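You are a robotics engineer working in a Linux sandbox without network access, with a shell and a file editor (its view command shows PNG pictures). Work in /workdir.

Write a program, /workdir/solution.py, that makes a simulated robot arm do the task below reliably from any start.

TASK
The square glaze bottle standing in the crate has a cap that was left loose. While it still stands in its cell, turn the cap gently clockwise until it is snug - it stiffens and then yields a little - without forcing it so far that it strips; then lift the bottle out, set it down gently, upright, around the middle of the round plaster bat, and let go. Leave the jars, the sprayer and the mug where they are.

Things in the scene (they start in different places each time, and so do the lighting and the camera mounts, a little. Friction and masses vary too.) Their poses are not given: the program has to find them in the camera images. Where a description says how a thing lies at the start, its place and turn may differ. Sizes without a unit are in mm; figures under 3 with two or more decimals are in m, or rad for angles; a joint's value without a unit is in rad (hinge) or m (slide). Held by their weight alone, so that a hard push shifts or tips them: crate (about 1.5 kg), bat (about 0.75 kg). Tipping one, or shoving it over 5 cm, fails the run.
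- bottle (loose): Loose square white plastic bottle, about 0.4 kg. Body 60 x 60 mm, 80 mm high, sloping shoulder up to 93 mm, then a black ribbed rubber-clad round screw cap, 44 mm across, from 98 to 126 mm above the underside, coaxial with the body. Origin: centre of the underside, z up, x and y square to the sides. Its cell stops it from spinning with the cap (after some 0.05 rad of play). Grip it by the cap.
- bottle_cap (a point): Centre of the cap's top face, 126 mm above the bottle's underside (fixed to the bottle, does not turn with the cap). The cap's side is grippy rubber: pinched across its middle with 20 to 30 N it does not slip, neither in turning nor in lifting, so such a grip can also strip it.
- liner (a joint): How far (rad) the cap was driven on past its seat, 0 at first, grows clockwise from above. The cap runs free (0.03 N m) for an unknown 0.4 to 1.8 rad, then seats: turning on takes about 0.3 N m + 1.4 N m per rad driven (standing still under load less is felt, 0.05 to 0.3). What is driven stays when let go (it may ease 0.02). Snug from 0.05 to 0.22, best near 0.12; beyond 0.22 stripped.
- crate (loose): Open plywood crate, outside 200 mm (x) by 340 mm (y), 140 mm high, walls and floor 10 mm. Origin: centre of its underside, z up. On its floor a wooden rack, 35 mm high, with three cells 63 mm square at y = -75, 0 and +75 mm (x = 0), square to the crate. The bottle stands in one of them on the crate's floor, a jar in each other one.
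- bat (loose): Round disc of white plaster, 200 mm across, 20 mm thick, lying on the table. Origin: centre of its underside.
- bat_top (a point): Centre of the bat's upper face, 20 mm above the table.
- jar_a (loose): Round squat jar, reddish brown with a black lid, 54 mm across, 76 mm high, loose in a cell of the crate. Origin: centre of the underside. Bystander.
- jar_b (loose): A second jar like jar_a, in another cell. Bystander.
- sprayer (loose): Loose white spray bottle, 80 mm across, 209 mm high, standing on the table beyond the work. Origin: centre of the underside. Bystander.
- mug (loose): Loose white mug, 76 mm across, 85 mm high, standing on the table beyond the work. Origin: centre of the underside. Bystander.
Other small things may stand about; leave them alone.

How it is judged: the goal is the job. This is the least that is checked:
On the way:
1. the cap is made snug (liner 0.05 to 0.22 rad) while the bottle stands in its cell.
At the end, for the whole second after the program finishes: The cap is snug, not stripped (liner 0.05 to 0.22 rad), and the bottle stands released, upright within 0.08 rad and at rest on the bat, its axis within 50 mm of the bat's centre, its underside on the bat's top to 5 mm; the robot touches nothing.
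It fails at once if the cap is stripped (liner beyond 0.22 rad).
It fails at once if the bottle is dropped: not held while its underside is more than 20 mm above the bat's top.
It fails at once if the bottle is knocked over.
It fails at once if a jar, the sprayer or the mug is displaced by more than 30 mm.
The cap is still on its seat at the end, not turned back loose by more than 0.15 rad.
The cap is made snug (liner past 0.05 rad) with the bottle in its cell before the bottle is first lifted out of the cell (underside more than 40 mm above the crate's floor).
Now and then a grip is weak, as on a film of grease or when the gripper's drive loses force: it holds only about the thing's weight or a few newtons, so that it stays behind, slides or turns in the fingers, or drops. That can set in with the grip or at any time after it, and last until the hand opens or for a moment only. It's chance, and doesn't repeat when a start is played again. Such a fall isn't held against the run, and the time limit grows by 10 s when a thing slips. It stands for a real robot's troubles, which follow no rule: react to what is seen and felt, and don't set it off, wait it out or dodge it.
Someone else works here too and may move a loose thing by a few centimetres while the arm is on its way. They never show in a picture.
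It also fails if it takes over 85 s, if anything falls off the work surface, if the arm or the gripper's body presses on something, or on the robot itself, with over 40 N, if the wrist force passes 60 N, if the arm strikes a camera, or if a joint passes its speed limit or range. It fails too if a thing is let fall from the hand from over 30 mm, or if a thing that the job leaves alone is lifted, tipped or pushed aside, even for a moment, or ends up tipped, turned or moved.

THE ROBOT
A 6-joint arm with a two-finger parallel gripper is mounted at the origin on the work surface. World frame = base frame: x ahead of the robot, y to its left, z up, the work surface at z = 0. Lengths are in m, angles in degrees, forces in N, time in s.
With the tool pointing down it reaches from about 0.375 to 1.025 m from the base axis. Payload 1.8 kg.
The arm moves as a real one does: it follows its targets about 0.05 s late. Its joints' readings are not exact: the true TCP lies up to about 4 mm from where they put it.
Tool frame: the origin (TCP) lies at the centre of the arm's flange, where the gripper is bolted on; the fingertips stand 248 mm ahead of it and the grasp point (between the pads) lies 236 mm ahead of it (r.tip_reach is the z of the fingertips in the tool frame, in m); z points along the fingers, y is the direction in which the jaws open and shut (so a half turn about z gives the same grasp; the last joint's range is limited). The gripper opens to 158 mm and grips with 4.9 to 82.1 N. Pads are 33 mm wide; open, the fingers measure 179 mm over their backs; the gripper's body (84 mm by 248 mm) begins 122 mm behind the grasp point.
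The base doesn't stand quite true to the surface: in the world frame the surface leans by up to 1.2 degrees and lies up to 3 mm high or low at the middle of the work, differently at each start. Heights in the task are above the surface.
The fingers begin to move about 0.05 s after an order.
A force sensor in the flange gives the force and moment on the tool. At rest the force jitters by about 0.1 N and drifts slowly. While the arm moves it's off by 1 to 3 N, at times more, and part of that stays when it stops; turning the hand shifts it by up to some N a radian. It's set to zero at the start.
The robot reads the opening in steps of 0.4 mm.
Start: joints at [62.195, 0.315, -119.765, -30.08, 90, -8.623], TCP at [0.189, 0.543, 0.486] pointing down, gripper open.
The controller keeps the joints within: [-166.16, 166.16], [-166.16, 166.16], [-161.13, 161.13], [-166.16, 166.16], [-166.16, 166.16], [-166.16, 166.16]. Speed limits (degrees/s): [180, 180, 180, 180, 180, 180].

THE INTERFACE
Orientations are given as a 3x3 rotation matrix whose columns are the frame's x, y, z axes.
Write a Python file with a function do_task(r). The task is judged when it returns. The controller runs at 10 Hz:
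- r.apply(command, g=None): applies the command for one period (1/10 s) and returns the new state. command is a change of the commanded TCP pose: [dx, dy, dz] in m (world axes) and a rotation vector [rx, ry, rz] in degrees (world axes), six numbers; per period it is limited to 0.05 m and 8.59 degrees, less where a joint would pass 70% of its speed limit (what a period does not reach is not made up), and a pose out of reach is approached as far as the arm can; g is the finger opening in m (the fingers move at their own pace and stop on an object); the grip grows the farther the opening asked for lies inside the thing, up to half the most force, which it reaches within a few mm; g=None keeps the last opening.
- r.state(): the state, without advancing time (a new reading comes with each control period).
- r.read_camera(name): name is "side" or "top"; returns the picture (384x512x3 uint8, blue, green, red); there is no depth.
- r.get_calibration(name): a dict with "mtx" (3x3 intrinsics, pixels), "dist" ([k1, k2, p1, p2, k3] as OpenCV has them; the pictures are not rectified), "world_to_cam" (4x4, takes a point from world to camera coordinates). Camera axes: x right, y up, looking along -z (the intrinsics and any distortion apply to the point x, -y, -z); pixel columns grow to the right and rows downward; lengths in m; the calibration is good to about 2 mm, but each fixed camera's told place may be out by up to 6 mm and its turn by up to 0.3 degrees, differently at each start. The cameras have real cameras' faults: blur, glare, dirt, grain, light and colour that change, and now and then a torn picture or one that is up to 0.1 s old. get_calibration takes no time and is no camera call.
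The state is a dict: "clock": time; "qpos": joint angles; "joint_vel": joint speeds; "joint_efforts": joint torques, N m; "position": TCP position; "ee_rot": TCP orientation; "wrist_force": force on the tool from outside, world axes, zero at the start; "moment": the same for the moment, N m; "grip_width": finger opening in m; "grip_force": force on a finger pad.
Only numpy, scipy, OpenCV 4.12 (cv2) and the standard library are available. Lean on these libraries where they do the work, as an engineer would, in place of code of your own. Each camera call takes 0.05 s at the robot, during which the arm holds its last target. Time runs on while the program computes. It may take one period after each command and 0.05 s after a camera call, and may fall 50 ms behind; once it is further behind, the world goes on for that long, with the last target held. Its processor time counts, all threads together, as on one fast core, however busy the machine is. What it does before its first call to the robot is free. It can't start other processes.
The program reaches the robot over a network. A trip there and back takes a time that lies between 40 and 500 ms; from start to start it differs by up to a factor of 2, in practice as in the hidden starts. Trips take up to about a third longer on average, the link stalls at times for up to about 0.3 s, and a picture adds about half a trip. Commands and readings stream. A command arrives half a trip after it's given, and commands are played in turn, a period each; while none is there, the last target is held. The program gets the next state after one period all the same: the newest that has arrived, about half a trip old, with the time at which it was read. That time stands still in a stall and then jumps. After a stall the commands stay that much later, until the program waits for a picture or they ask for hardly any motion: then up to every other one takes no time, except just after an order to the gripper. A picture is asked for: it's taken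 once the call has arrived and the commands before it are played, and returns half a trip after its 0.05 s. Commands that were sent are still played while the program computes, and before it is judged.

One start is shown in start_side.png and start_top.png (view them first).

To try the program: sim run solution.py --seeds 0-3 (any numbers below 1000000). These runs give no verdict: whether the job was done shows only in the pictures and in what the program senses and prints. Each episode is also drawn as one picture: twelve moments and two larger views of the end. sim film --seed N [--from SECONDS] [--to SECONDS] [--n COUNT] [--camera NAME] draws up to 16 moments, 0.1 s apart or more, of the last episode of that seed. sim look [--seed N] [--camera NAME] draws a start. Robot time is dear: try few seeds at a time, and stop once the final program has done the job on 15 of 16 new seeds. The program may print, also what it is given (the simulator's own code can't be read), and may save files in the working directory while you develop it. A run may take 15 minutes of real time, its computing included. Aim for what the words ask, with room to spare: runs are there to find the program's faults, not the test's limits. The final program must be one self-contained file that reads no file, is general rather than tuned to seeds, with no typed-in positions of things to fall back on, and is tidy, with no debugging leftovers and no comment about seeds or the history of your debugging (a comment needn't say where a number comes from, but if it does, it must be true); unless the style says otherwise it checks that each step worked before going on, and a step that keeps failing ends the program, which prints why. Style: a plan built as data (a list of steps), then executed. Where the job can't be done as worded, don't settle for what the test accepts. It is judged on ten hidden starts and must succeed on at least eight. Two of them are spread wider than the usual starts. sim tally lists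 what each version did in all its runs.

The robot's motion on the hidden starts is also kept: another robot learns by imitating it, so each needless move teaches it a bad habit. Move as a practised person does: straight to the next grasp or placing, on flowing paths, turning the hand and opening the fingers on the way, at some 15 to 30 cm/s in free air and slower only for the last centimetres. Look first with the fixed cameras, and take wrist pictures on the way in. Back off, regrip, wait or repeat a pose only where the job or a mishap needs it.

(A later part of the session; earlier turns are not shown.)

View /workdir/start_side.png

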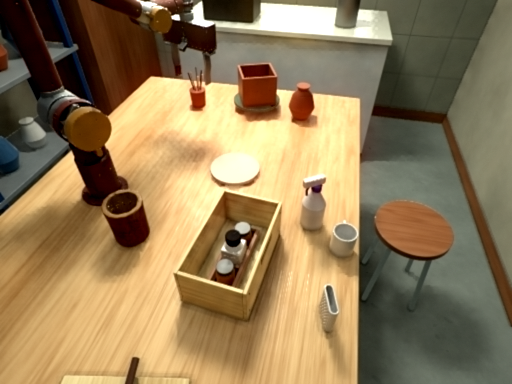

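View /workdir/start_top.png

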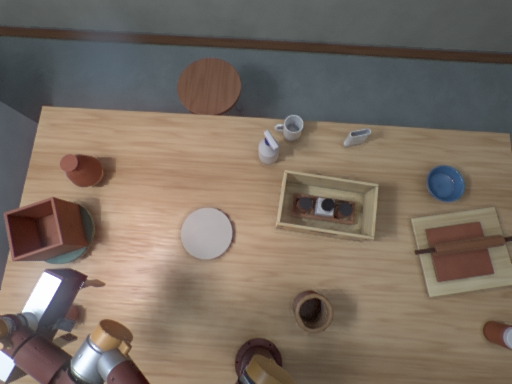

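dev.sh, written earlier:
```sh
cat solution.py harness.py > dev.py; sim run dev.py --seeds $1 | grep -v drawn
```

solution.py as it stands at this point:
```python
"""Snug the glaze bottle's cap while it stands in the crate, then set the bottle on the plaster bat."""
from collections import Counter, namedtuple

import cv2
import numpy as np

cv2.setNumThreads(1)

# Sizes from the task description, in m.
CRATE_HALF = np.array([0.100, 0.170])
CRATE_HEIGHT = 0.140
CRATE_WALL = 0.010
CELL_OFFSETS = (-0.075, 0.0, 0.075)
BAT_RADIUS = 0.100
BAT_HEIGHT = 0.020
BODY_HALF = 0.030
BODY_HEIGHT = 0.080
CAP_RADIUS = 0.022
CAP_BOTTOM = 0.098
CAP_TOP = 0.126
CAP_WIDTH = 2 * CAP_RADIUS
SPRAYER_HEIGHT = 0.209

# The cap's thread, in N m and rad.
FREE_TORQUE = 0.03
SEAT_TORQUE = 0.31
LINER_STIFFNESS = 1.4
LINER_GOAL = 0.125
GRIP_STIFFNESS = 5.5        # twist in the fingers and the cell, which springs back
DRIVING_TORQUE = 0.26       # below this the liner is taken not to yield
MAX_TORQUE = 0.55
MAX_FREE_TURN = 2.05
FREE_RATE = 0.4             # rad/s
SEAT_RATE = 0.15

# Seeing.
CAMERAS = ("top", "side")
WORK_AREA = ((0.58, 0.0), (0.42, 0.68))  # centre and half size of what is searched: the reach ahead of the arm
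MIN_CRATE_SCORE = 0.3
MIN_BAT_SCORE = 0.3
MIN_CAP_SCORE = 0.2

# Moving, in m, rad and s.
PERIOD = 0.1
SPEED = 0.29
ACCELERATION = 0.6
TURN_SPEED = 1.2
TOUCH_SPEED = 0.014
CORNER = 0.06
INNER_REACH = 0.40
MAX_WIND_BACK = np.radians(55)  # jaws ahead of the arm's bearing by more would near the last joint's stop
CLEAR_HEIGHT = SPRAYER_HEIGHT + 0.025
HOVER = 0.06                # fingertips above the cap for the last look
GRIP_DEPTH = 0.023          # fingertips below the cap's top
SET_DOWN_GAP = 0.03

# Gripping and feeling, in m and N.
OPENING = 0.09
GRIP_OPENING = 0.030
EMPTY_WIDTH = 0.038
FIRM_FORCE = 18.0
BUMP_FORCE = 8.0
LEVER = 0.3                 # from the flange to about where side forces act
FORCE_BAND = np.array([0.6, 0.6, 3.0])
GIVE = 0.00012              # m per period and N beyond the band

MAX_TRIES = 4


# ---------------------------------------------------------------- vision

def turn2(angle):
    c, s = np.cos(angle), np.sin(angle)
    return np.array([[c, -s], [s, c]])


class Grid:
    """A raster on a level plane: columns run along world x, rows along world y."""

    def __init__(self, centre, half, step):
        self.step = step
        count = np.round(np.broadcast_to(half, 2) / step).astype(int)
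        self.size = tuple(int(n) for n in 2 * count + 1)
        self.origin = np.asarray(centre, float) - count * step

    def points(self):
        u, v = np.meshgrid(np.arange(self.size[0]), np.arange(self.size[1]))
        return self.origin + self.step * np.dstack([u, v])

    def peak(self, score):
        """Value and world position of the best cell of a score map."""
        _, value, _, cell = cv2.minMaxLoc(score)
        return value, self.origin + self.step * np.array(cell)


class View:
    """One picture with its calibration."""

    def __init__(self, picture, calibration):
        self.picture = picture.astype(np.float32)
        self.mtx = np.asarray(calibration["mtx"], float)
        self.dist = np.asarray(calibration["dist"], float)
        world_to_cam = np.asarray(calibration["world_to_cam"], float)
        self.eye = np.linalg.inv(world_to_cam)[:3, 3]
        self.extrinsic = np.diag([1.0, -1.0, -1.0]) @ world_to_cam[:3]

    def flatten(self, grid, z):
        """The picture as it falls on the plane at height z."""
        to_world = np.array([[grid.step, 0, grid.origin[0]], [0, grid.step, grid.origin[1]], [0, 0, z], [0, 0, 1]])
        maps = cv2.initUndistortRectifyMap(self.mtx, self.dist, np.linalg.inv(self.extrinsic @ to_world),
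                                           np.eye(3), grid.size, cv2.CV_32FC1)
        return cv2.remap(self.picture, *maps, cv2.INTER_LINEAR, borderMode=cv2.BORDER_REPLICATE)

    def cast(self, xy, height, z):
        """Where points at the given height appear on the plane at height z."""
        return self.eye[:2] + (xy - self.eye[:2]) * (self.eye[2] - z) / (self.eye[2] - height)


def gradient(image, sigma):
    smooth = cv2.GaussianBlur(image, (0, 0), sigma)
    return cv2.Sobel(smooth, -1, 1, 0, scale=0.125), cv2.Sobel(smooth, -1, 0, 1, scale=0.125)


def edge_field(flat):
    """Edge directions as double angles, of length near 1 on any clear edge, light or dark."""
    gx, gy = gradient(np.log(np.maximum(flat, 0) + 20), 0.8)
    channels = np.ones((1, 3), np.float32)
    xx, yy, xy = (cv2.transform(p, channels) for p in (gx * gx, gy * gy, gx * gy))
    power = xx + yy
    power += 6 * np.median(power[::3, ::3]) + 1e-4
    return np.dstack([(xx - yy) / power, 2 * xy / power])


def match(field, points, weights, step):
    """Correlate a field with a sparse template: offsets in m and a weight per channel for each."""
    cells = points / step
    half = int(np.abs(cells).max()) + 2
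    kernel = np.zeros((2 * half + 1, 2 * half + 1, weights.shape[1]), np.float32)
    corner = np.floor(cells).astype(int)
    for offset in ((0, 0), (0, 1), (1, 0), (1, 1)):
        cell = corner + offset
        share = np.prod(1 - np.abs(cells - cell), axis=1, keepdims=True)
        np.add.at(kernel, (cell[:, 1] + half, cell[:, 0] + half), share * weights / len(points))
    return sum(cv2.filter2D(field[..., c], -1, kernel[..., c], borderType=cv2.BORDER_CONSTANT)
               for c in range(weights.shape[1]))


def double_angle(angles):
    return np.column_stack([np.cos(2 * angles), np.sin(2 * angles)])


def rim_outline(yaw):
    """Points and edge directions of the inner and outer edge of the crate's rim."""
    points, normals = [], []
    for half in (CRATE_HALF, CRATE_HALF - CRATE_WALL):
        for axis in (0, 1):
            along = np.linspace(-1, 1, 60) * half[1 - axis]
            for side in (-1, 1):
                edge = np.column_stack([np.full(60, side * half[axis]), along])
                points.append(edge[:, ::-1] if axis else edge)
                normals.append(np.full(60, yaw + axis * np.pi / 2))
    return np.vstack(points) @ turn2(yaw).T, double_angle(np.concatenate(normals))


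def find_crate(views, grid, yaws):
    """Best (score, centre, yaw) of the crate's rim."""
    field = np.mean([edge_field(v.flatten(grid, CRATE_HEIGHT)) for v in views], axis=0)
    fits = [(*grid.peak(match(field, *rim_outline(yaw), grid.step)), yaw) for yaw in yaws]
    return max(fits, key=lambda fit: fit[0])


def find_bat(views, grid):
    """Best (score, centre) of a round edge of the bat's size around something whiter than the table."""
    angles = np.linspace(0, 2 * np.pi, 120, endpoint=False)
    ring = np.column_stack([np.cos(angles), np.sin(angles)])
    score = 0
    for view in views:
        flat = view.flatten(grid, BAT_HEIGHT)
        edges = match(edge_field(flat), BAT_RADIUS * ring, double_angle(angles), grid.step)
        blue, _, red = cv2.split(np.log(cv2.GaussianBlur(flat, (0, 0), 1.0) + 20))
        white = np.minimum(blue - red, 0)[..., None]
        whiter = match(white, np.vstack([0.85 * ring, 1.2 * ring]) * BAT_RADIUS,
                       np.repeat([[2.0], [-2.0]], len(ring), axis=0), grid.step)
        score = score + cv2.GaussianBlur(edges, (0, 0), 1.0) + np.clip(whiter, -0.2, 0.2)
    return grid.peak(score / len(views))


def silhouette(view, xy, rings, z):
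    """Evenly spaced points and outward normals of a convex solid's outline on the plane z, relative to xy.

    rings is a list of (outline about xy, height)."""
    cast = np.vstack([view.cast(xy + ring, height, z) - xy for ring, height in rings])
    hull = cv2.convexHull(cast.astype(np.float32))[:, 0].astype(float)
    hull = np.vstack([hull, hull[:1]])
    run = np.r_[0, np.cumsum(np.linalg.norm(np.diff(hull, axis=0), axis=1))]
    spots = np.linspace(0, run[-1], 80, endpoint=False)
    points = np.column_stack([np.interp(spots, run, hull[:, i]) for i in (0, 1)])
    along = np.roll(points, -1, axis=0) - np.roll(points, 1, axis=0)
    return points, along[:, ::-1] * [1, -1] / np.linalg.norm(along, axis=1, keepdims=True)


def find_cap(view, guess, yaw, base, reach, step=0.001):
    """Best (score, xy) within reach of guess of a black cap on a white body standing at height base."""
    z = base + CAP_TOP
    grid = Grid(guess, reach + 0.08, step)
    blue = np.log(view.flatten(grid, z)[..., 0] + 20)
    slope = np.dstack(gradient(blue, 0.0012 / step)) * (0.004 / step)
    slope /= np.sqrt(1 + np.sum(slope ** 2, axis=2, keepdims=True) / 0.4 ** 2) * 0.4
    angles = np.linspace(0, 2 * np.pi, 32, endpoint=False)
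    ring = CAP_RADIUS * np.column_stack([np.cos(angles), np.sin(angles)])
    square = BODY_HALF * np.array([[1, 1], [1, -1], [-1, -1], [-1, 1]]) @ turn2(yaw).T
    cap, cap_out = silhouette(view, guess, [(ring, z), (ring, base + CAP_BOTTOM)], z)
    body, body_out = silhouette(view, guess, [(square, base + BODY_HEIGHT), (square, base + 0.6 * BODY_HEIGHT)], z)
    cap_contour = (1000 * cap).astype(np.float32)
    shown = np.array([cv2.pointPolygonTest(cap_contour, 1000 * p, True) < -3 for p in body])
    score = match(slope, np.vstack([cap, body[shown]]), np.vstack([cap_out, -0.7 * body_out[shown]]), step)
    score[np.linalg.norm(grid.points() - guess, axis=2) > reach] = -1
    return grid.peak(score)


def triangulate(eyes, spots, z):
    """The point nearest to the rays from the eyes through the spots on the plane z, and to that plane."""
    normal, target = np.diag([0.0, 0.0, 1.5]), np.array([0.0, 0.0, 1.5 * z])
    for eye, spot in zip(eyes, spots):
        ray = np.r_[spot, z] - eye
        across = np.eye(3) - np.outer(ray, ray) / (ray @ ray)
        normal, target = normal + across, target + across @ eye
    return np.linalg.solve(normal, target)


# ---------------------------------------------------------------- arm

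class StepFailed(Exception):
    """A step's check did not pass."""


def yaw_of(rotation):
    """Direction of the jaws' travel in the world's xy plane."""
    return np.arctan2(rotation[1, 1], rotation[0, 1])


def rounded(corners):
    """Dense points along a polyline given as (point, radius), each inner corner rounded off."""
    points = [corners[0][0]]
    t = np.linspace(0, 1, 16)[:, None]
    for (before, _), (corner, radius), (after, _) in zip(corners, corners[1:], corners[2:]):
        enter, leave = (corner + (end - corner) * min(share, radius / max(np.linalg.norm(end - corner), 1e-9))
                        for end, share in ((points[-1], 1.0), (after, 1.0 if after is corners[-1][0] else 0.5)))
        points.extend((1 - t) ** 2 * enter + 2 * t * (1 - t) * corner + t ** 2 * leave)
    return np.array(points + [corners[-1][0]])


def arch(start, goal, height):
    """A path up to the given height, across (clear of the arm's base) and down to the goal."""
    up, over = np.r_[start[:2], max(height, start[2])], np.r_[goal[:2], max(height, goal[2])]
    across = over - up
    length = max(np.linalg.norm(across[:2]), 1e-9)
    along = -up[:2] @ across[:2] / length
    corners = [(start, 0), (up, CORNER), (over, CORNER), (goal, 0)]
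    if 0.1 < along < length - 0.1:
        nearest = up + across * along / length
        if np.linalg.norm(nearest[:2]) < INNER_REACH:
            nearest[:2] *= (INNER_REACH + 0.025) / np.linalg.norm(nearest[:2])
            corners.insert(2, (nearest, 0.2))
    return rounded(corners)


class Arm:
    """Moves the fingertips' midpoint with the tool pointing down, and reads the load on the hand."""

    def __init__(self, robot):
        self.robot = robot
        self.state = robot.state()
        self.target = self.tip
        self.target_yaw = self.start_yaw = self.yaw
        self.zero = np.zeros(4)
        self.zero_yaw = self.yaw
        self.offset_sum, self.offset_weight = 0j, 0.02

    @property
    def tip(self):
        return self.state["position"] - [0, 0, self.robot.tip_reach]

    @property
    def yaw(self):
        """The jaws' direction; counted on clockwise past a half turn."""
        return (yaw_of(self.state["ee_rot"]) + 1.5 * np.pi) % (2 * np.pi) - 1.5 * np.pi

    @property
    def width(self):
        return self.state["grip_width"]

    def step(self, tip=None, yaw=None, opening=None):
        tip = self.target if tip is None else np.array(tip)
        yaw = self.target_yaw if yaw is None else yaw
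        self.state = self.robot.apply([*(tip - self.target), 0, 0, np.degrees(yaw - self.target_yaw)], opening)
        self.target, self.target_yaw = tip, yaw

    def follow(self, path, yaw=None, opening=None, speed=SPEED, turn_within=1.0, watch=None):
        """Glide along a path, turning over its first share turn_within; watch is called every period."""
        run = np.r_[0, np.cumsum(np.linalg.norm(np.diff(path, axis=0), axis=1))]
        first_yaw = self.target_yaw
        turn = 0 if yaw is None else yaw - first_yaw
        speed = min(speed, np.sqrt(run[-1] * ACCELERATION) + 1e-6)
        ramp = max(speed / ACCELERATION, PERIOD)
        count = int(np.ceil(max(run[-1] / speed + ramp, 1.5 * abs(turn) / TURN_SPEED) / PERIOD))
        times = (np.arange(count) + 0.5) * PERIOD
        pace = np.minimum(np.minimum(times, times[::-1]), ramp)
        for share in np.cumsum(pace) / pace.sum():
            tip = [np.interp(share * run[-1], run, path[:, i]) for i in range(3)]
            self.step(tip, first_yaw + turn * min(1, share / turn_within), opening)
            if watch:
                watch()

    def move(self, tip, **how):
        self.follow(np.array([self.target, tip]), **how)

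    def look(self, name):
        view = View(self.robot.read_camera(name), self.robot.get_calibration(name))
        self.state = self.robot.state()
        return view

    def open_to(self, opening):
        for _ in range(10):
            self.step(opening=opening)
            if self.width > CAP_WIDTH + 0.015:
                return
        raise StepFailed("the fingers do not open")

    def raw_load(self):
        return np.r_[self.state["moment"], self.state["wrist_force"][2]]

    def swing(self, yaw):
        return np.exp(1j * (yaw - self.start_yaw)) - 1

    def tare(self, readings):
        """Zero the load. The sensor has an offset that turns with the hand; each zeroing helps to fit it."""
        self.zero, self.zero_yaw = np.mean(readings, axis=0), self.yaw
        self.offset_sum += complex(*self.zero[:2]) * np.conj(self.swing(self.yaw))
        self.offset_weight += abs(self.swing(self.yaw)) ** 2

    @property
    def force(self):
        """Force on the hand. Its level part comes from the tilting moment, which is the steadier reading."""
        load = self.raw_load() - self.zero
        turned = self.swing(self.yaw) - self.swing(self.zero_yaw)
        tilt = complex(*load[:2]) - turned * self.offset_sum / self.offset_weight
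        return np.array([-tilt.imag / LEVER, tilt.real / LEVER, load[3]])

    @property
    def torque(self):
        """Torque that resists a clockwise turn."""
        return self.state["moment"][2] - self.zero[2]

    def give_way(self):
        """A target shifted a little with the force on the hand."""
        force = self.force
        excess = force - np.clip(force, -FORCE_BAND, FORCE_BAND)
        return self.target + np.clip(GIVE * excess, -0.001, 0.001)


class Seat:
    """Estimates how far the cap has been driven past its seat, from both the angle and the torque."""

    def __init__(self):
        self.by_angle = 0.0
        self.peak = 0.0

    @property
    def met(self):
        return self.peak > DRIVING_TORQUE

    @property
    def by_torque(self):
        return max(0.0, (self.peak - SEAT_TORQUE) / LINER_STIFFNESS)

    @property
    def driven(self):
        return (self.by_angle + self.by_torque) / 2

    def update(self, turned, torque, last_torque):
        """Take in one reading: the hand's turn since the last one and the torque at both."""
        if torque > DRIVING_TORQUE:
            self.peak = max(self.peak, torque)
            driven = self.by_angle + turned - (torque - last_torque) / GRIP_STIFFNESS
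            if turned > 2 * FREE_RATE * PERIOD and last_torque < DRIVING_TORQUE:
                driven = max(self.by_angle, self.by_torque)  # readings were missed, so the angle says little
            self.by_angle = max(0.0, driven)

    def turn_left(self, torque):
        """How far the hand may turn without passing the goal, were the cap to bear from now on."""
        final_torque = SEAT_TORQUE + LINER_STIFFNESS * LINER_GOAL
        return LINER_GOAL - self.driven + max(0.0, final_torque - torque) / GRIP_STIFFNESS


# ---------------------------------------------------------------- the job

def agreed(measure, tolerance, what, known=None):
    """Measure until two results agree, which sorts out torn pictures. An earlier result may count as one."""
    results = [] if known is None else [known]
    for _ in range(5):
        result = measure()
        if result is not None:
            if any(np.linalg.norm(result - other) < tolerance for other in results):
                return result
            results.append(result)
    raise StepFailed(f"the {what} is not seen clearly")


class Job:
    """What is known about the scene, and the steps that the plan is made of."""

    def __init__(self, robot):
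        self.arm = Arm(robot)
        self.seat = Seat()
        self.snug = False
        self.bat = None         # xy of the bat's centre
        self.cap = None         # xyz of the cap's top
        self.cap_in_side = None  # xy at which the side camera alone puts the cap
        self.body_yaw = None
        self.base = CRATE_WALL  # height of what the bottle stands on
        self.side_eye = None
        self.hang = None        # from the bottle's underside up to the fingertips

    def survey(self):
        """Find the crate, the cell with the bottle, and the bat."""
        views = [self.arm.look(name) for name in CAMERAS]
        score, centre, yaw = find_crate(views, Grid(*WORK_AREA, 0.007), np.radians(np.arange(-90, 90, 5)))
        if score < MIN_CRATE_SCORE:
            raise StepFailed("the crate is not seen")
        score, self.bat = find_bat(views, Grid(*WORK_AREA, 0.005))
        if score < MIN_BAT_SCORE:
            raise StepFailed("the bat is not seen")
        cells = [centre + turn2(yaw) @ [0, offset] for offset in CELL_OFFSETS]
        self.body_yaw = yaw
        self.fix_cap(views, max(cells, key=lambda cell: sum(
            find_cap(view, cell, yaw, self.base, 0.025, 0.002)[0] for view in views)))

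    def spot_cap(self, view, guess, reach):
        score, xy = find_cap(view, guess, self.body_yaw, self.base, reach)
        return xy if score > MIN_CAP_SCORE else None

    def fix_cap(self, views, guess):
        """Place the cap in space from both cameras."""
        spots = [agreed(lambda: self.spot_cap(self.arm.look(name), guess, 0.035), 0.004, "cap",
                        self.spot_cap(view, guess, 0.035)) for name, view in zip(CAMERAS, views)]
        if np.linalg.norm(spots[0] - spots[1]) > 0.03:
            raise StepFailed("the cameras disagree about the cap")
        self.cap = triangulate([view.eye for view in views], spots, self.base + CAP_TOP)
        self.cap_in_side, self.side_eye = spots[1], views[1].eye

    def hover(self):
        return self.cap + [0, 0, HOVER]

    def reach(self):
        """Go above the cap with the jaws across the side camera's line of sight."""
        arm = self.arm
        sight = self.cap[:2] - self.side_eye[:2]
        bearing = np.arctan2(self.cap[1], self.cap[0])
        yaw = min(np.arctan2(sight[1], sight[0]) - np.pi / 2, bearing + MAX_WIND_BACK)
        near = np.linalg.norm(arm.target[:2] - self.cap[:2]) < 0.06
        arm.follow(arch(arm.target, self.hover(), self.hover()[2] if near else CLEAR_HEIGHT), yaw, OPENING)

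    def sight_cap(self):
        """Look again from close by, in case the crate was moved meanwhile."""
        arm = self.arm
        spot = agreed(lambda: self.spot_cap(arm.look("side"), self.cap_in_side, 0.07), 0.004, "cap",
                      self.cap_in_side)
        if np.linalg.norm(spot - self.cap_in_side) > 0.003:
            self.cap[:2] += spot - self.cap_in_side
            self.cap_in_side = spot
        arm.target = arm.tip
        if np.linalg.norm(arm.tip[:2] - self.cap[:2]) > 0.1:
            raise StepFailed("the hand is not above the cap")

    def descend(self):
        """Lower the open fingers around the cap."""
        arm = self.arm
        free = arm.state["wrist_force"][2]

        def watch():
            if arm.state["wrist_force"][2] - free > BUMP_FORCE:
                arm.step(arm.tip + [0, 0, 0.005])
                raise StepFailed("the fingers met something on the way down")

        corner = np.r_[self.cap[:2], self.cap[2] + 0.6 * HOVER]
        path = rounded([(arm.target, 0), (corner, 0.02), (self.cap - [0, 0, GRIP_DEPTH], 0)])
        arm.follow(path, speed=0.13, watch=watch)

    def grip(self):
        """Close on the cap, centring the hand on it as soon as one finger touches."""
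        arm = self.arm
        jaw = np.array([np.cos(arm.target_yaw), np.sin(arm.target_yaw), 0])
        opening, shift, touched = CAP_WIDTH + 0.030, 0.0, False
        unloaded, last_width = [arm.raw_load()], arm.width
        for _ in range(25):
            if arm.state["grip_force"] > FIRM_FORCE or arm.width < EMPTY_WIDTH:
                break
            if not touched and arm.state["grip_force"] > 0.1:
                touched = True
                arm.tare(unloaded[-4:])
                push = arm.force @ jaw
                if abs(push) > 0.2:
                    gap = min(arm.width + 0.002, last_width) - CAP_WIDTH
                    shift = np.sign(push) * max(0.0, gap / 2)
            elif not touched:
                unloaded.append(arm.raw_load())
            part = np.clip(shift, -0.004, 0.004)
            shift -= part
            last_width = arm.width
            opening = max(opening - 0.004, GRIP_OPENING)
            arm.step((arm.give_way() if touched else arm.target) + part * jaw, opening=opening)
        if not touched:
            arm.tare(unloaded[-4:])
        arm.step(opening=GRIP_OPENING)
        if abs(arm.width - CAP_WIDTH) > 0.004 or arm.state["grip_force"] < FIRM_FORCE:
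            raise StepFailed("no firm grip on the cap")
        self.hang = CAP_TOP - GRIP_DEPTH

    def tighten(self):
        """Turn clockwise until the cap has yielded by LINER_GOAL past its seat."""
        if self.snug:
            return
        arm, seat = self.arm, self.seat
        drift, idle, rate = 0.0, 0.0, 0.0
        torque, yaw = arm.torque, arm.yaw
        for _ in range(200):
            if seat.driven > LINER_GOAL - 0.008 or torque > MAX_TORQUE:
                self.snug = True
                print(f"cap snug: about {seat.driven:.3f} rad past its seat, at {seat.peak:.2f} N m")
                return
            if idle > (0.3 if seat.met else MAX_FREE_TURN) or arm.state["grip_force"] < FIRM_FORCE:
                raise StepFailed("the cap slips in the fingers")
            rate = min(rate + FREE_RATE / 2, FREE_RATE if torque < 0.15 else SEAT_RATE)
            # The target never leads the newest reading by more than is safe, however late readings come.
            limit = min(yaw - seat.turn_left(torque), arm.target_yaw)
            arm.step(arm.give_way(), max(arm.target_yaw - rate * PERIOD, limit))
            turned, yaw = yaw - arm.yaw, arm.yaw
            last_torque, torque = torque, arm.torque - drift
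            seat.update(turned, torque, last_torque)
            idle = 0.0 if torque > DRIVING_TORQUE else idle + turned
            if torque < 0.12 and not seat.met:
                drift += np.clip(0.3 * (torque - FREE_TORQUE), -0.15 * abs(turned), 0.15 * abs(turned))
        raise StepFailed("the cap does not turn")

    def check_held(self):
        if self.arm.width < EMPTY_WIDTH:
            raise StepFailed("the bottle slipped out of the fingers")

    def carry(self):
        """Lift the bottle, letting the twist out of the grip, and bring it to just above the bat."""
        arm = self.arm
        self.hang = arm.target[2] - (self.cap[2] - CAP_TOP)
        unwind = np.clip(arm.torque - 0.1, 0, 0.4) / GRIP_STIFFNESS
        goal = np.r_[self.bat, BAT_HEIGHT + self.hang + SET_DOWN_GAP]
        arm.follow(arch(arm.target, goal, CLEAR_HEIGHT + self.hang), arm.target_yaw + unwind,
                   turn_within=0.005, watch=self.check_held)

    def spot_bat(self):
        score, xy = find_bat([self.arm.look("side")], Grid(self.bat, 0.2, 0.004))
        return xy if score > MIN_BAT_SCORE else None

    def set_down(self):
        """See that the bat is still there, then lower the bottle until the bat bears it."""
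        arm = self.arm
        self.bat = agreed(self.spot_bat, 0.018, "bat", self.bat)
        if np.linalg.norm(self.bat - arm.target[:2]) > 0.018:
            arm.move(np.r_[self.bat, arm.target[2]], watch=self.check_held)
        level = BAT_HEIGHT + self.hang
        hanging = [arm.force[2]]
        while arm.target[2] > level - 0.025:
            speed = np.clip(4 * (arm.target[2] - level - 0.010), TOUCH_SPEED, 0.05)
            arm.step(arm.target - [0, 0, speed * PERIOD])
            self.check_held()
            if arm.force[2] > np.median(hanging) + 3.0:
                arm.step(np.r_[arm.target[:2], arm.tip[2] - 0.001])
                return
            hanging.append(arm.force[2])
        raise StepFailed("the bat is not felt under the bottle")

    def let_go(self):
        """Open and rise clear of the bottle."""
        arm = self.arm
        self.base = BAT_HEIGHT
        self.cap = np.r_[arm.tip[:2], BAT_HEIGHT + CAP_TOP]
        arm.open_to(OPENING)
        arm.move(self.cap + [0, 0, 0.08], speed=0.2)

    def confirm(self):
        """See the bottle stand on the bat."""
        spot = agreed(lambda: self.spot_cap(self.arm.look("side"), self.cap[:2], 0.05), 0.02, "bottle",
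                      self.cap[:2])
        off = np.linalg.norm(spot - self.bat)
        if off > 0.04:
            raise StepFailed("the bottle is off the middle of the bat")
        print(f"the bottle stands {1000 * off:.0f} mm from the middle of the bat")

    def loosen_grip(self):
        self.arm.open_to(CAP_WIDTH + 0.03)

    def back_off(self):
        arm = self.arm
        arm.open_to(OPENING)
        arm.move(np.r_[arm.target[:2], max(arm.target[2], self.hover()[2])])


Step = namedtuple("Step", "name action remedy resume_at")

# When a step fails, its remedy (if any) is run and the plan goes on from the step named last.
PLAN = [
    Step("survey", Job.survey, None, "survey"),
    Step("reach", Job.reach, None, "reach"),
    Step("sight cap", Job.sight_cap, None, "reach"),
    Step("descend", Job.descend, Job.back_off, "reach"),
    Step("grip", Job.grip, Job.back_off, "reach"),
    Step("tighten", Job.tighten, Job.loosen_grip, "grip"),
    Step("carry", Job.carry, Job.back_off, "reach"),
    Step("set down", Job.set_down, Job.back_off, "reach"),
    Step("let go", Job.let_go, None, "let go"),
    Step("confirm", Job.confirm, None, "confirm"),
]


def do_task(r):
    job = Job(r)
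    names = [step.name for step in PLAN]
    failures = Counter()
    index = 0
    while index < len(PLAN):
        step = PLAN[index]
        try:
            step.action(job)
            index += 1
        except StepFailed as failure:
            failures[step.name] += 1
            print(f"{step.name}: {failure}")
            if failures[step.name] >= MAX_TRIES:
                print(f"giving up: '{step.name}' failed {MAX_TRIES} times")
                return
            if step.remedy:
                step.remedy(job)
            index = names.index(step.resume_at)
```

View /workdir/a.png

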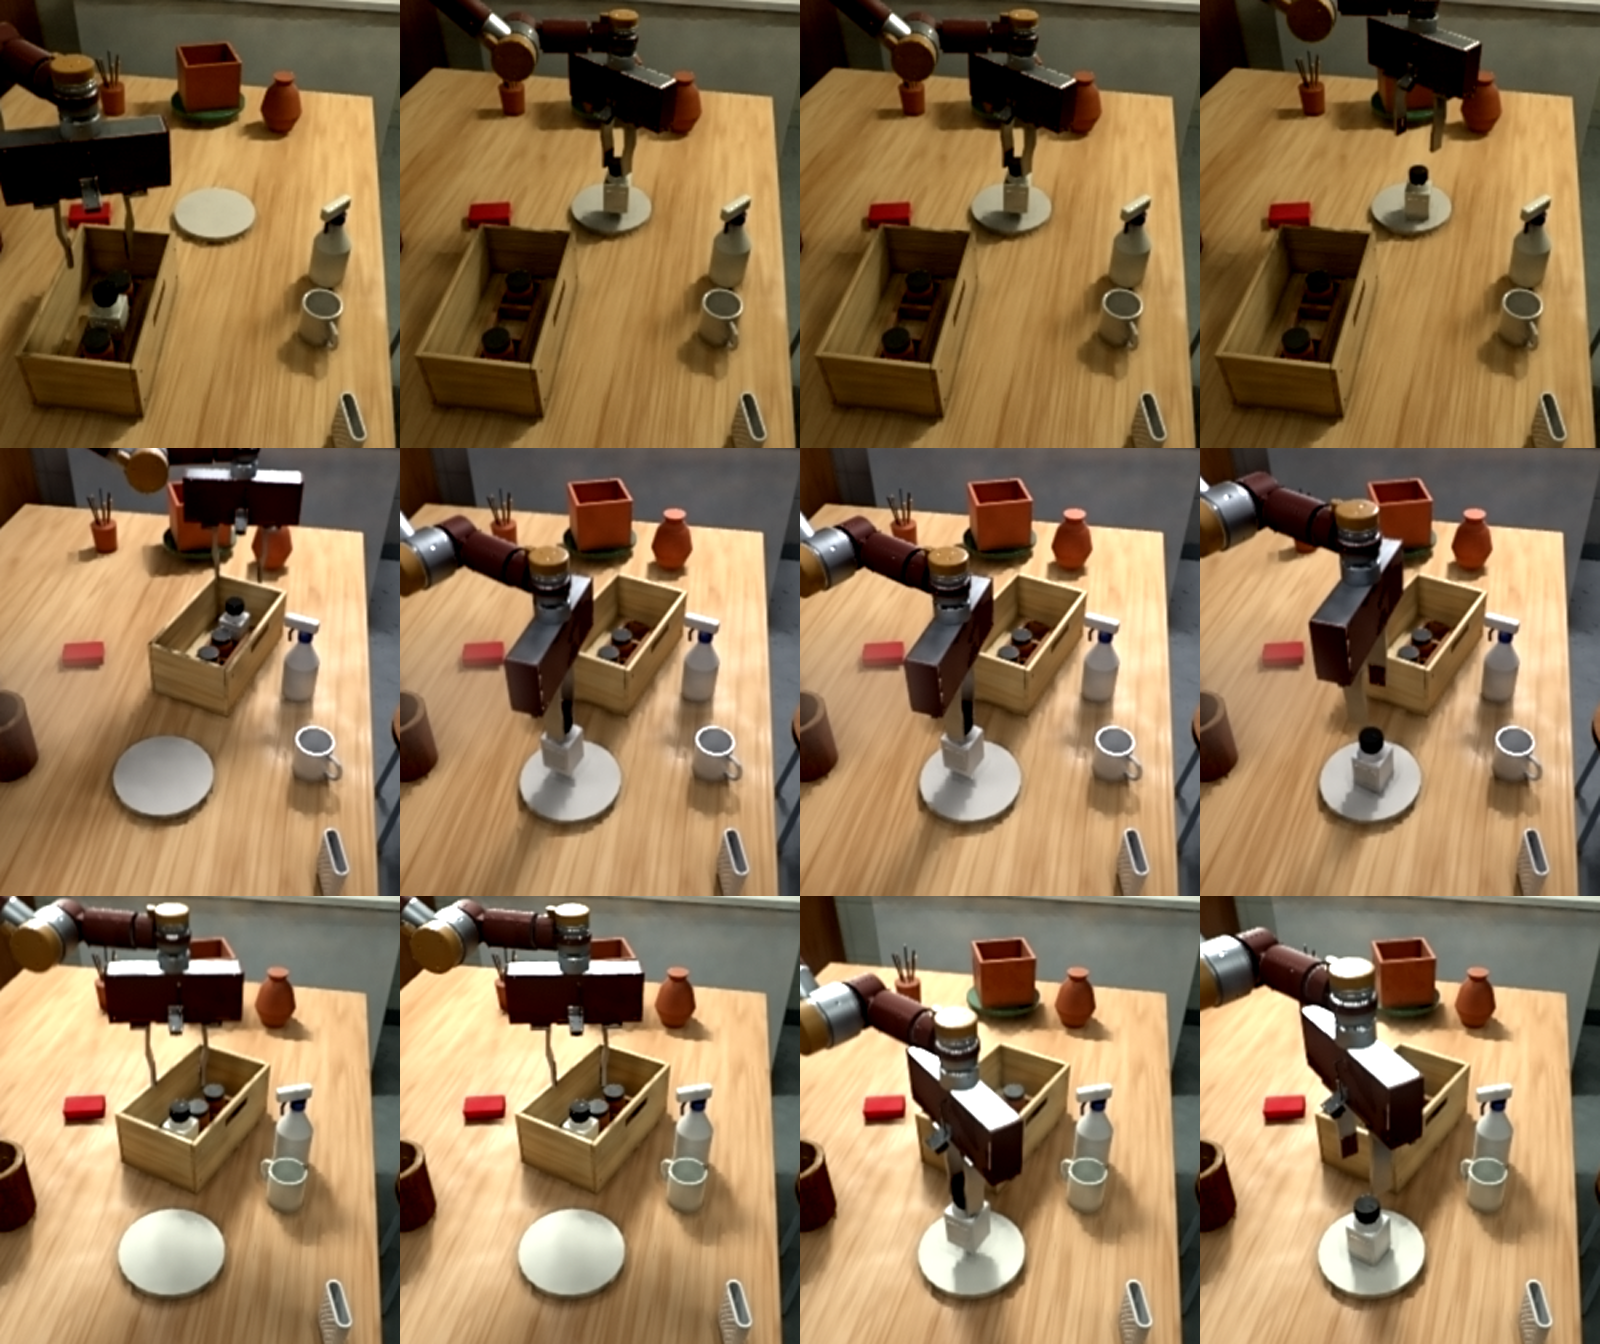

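```bash
cd /workdir; cat > ed.py <<'E'
def edit(*pairs,f='solution.py'):
    s=open(f).read()
    for a,b in pairs:
        if isinstance(a,tuple):
            i=s.index(a[0]);j=s.index(a[1],i);s=s[:i]+b+s[j:]
        else:
            assert s.count(a)==1,(s.count(a),a);s=s.replace(a,b)
    open(f,'w').write(s)
E
python3 - <<'E'
from ed import edit
edit(
("SEAT_TORQUE = 0.31","SEAT_TORQUE = 0.3"),
("GRIP_STIFFNESS = 5.5        # twist in the fingers and the cell, which springs back\n","SPRING_BACK = 0.015         # twist stored in the arm and the grip when the cap is snug\n"),
("DRIVING_TORQUE = 0.26 ","DRIVING_TORQUE = 0.25 "),
("MAX_TORQUE = 0.55","MAX_TORQUE = 0.54"),
("CORNER = 0.06","CORNER = 0.12"),
("[0.6, 0.6, 3.0]","[0.6, 0.6, 6.0]"),
(("    def update(self, turned","\n\n# ------------------------------------------------------------"),'''    def update(self, turned, torque, last_torque):
        """Take in one reading: the hand's turn since the last one and the torque at both."""
        if torque < DRIVING_TORQUE:
            return
        self.peak = max(self.peak, torque)
        if last_torque < DRIVING_TORQUE:
            # The cap began to bear somewhere between the two readings; the torque tells where.
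            turned = np.clip(self.by_torque - self.by_angle, 0, max(turned, 0))
        self.by_angle += turned
'''),
("yaw - seat.turn_left(torque)","yaw - (LINER_GOAL - seat.driven)"),
("""            opening = max(opening - 0.004, GRIP_OPENING)
""","""            if abs(part) < 0.002:
                opening = max(opening - 0.004, GRIP_OPENING)
"""),
("        unwind = np.clip(arm.torque - 0.1, 0, 0.4) / GRIP_STIFFNESS\n","        unwind = SPRING_BACK if arm.torque > DRIVING_TORQUE else 0.0\n"),
("        self.hang = CAP_TOP - GRIP_DEPTH\n",""),
("        self.cap = None  ","        self.bat_in_side = None  # xy at which the side camera alone puts the bat\n        self.cap = None  "),
("        cells = [centre","        self.bat_in_side = find_bat(views[1:], Grid(self.bat, 0.2, 0.003), 0.02)[1]\n        cells = [centre"),
("def find_bat(views, grid):","def find_bat(views, grid, reach=np.inf):"),
("    return grid.peak(score / len(views))","    return grid.peak(score / len(views), reach)"),
("    score[np.linalg.norm(grid.points() - guess, axis=2) > reach] = -1\n    return grid.peak(score)","    return grid.peak(score, reach)"),
(("    def points(self):","\n\nclass View"),'''    def peak(self, score, reach=np.inf):
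        """Value and world position of the best cell of a score map within reach of the centre."""
        u, v = (self.step * (np.arange(n) - n // 2) for n in self.size)
        _, value, _, cell = cv2.minMaxLoc(score, (np.hypot(u, v[:, None]) <= reach).astype(np.uint8))
        return value, self.origin + self.step * np.array(cell)
'''),
(("    def spot_bat(self):","        level = BAT"),'''    def spot_bat(self):
        score, xy = find_bat([self.arm.look("side")], Grid(self.bat_in_side, 0.2, 0.003), 0.08)
        return xy if score > MIN_BAT_SCORE else None

    def sight_bat(self):
        """Look whether the bat was moved meanwhile, and follow it."""
        arm = self.arm
        spot = agreed(self.spot_bat, 0.01, "bat", self.bat_in_side)
        if np.linalg.norm(spot - self.bat_in_side) > 0.01:
            self.bat = self.bat + spot - self.bat_in_side
            self.bat_in_side = spot
            arm.move(np.r_[self.bat, arm.target[2] - 0.005], watch=self.check_held)

    def set_down(self):
        """Lower the bottle until the bat bears it."""
        arm = self.arm
'''),
('    Step("set down"','    Step("sight bat", Job.sight_bat, None, "set down"),\n    Step("set down"'),
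)
E
bash dev.sh 4-11
```

```text
seed 4: ran (17.97 s, 0.11 s of it while the program computed)
  peaks (forces smoothed over 0.04 s; joint_speed as a share of its limit): {'wrist_N': 9.14, 'joint_speed': 0.28}
  printed:
    cap snug: about 0.117 rad past its seat, at 0.45 N m
    the bottle stands 6 mm from the middle of the bat
    /workdir/logs/r_557_71.pkl capmove [0. 0. 0.] batmove [0. 0.] gripshift [5.5 1.3 0. ]
    seat [0.13  0.105] turnshift [ 2.5 -2.5  0.5] n 52 maxM 1.28 nimg 7 setdown 16
seed 5: ran (20.17 s, 0.12 s of it while the program computed)
  peaks (forces smoothed over 0.04 s; joint_speed as a share of its limit): {'wrist_N': 11.2, 'joint_speed': 0.28}
  printed:
    cap snug: about 0.122 rad past its seat, at 0.45 N m
    the bottle stands 9 mm from the middle of the bat
    /workdir/logs/r_455_354.pkl capmove [0. 0. 0.] batmove [0. 0.] gripshift [4.3 1.3 0. ]
    seat [0.137 0.107] turnshift [ 2.7 -0.6  0. ] n 56 maxM 0.98 nimg 7 setdown 11
seed 6: ran (17.07 s, 0.12 s of it while the program computed)
  peaks (forces smoothed over 0.04 s; joint_speed as a share of its limit): {'wrist_N': 11.74, 'joint_speed': 0.27}
  printed:
    cap snug: about 0.126 rad past its seat, at 0.49 N m
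    the bottle stands 4 mm from the middle of the bat
    /workdir/logs/r_524_275.pkl capmove [0. 3. 0.] batmove [0. 0.] gripshift [-1.3 -0.3  0. ]
    seat [0.115 0.136] turnshift [ 6.6 -3.7  0. ] n 38 maxM 1.45 nimg 7 setdown 20
seed 7: ran (18.45 s, 0.12 s of it while the program computed)
  peaks (forces smoothed over 0.04 s; joint_speed as a share of its limit): {'wrist_N': 13.36, 'joint_speed': 0.28}
  printed:
    cap snug: about 0.124 rad past its seat, at 0.47 N m
    the bottle stands 8 mm from the middle of the bat
    /workdir/logs/r_549_250.pkl capmove [0. 0. 0.] batmove [0. 0.] gripshift [3.4 1.  0. ]
    seat [0.125 0.124] turnshift [0.8 0.4 0. ] n 36 maxM 0.60 nimg 7 setdown 12
seed 8: ran (15.91 s, 0.1 s of it while the program computed)
  peaks (forces smoothed over 0.04 s; joint_speed as a share of its limit): {'wrist_N': 12.75, 'joint_speed': 0.35}; upsets: ['bat was moved 16 mm at 12.0 s']
  printed:
    cap snug: about 0.124 rad past its seat, at 0.44 N m
    the bottle stands 5 mm from the middle of the bat
    /workdir/logs/r_411_183.pkl capmove [0. 0. 0.] batmove [ 9. 15.] gripshift [4.6 1.6 0. ]
    seat [0.149 0.099] turnshift [-7.3  0.6  0. ] n 40 maxM 2.19 nimg 8 setdown 3
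seed 9: ran (20.06 s, 0.11 s of it while the program computed)
  peaks (forces smoothed over 0.04 s; joint_speed as a share of its limit): {'wrist_N': 12.24, 'joint_speed': 0.3}; upsets: ['bat was moved 22 mm at 14.6 s']
  printed:
    cap snug: about 0.120 rad past its seat, at 0.47 N m
    the bottle stands 8 mm from the middle of the bat
    /workdir/logs/r_598_171.pkl capmove [0. 0. 0.] batmove [-18. -12.] gripshift [1.2 0.3 0. ]
    seat [0.12  0.119] turnshift [ 4.8 -1.6  0. ] n 50 maxM 1.04 nimg 8 setdown 17
seed 10: ran (16.53 s, 0.09 s of it while the program computed)
  peaks (forces smoothed over 0.04 s; joint_speed as a share of its limit): {'wrist_N': 13.26, 'joint_speed': 0.34}
  printed:
    cap snug: about 0.125 rad past its seat, at 0.47 N m
    the bottle stands 7 mm from the middle of the bat
    /workdir/logs/r_484_27.pkl capmove [0. 0. 0.] batmove [0. 0.] gripshift [2.2 0.8 0. ]
    seat [0.127 0.123] turnshift [3.3 0.  0. ] n 35 maxM 0.84 nimg 7 setdown 17
seed 11: ran (18.84 s, 0.12 s of it while the program computed)
  peaks (forces smoothed over 0.04 s; joint_speed as a share of its limit): {'wrist_N': 12.6, 'joint_speed': 0.33}
  printed:
    cap snug: about 0.117 rad past its seat, at 0.46 N m
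    the bottle stands 4 mm from the middle of the bat
    /workdir/logs/r_446_40.pkl capmove [0. 0. 0.] batmove [0. 0.] gripshift [0.2 0.  0. ]
    seat [0.123 0.112] turnshift [6.8 4.9 0.9] n 57 maxM 1.31 nimg 7 setdown 17
8 run
```

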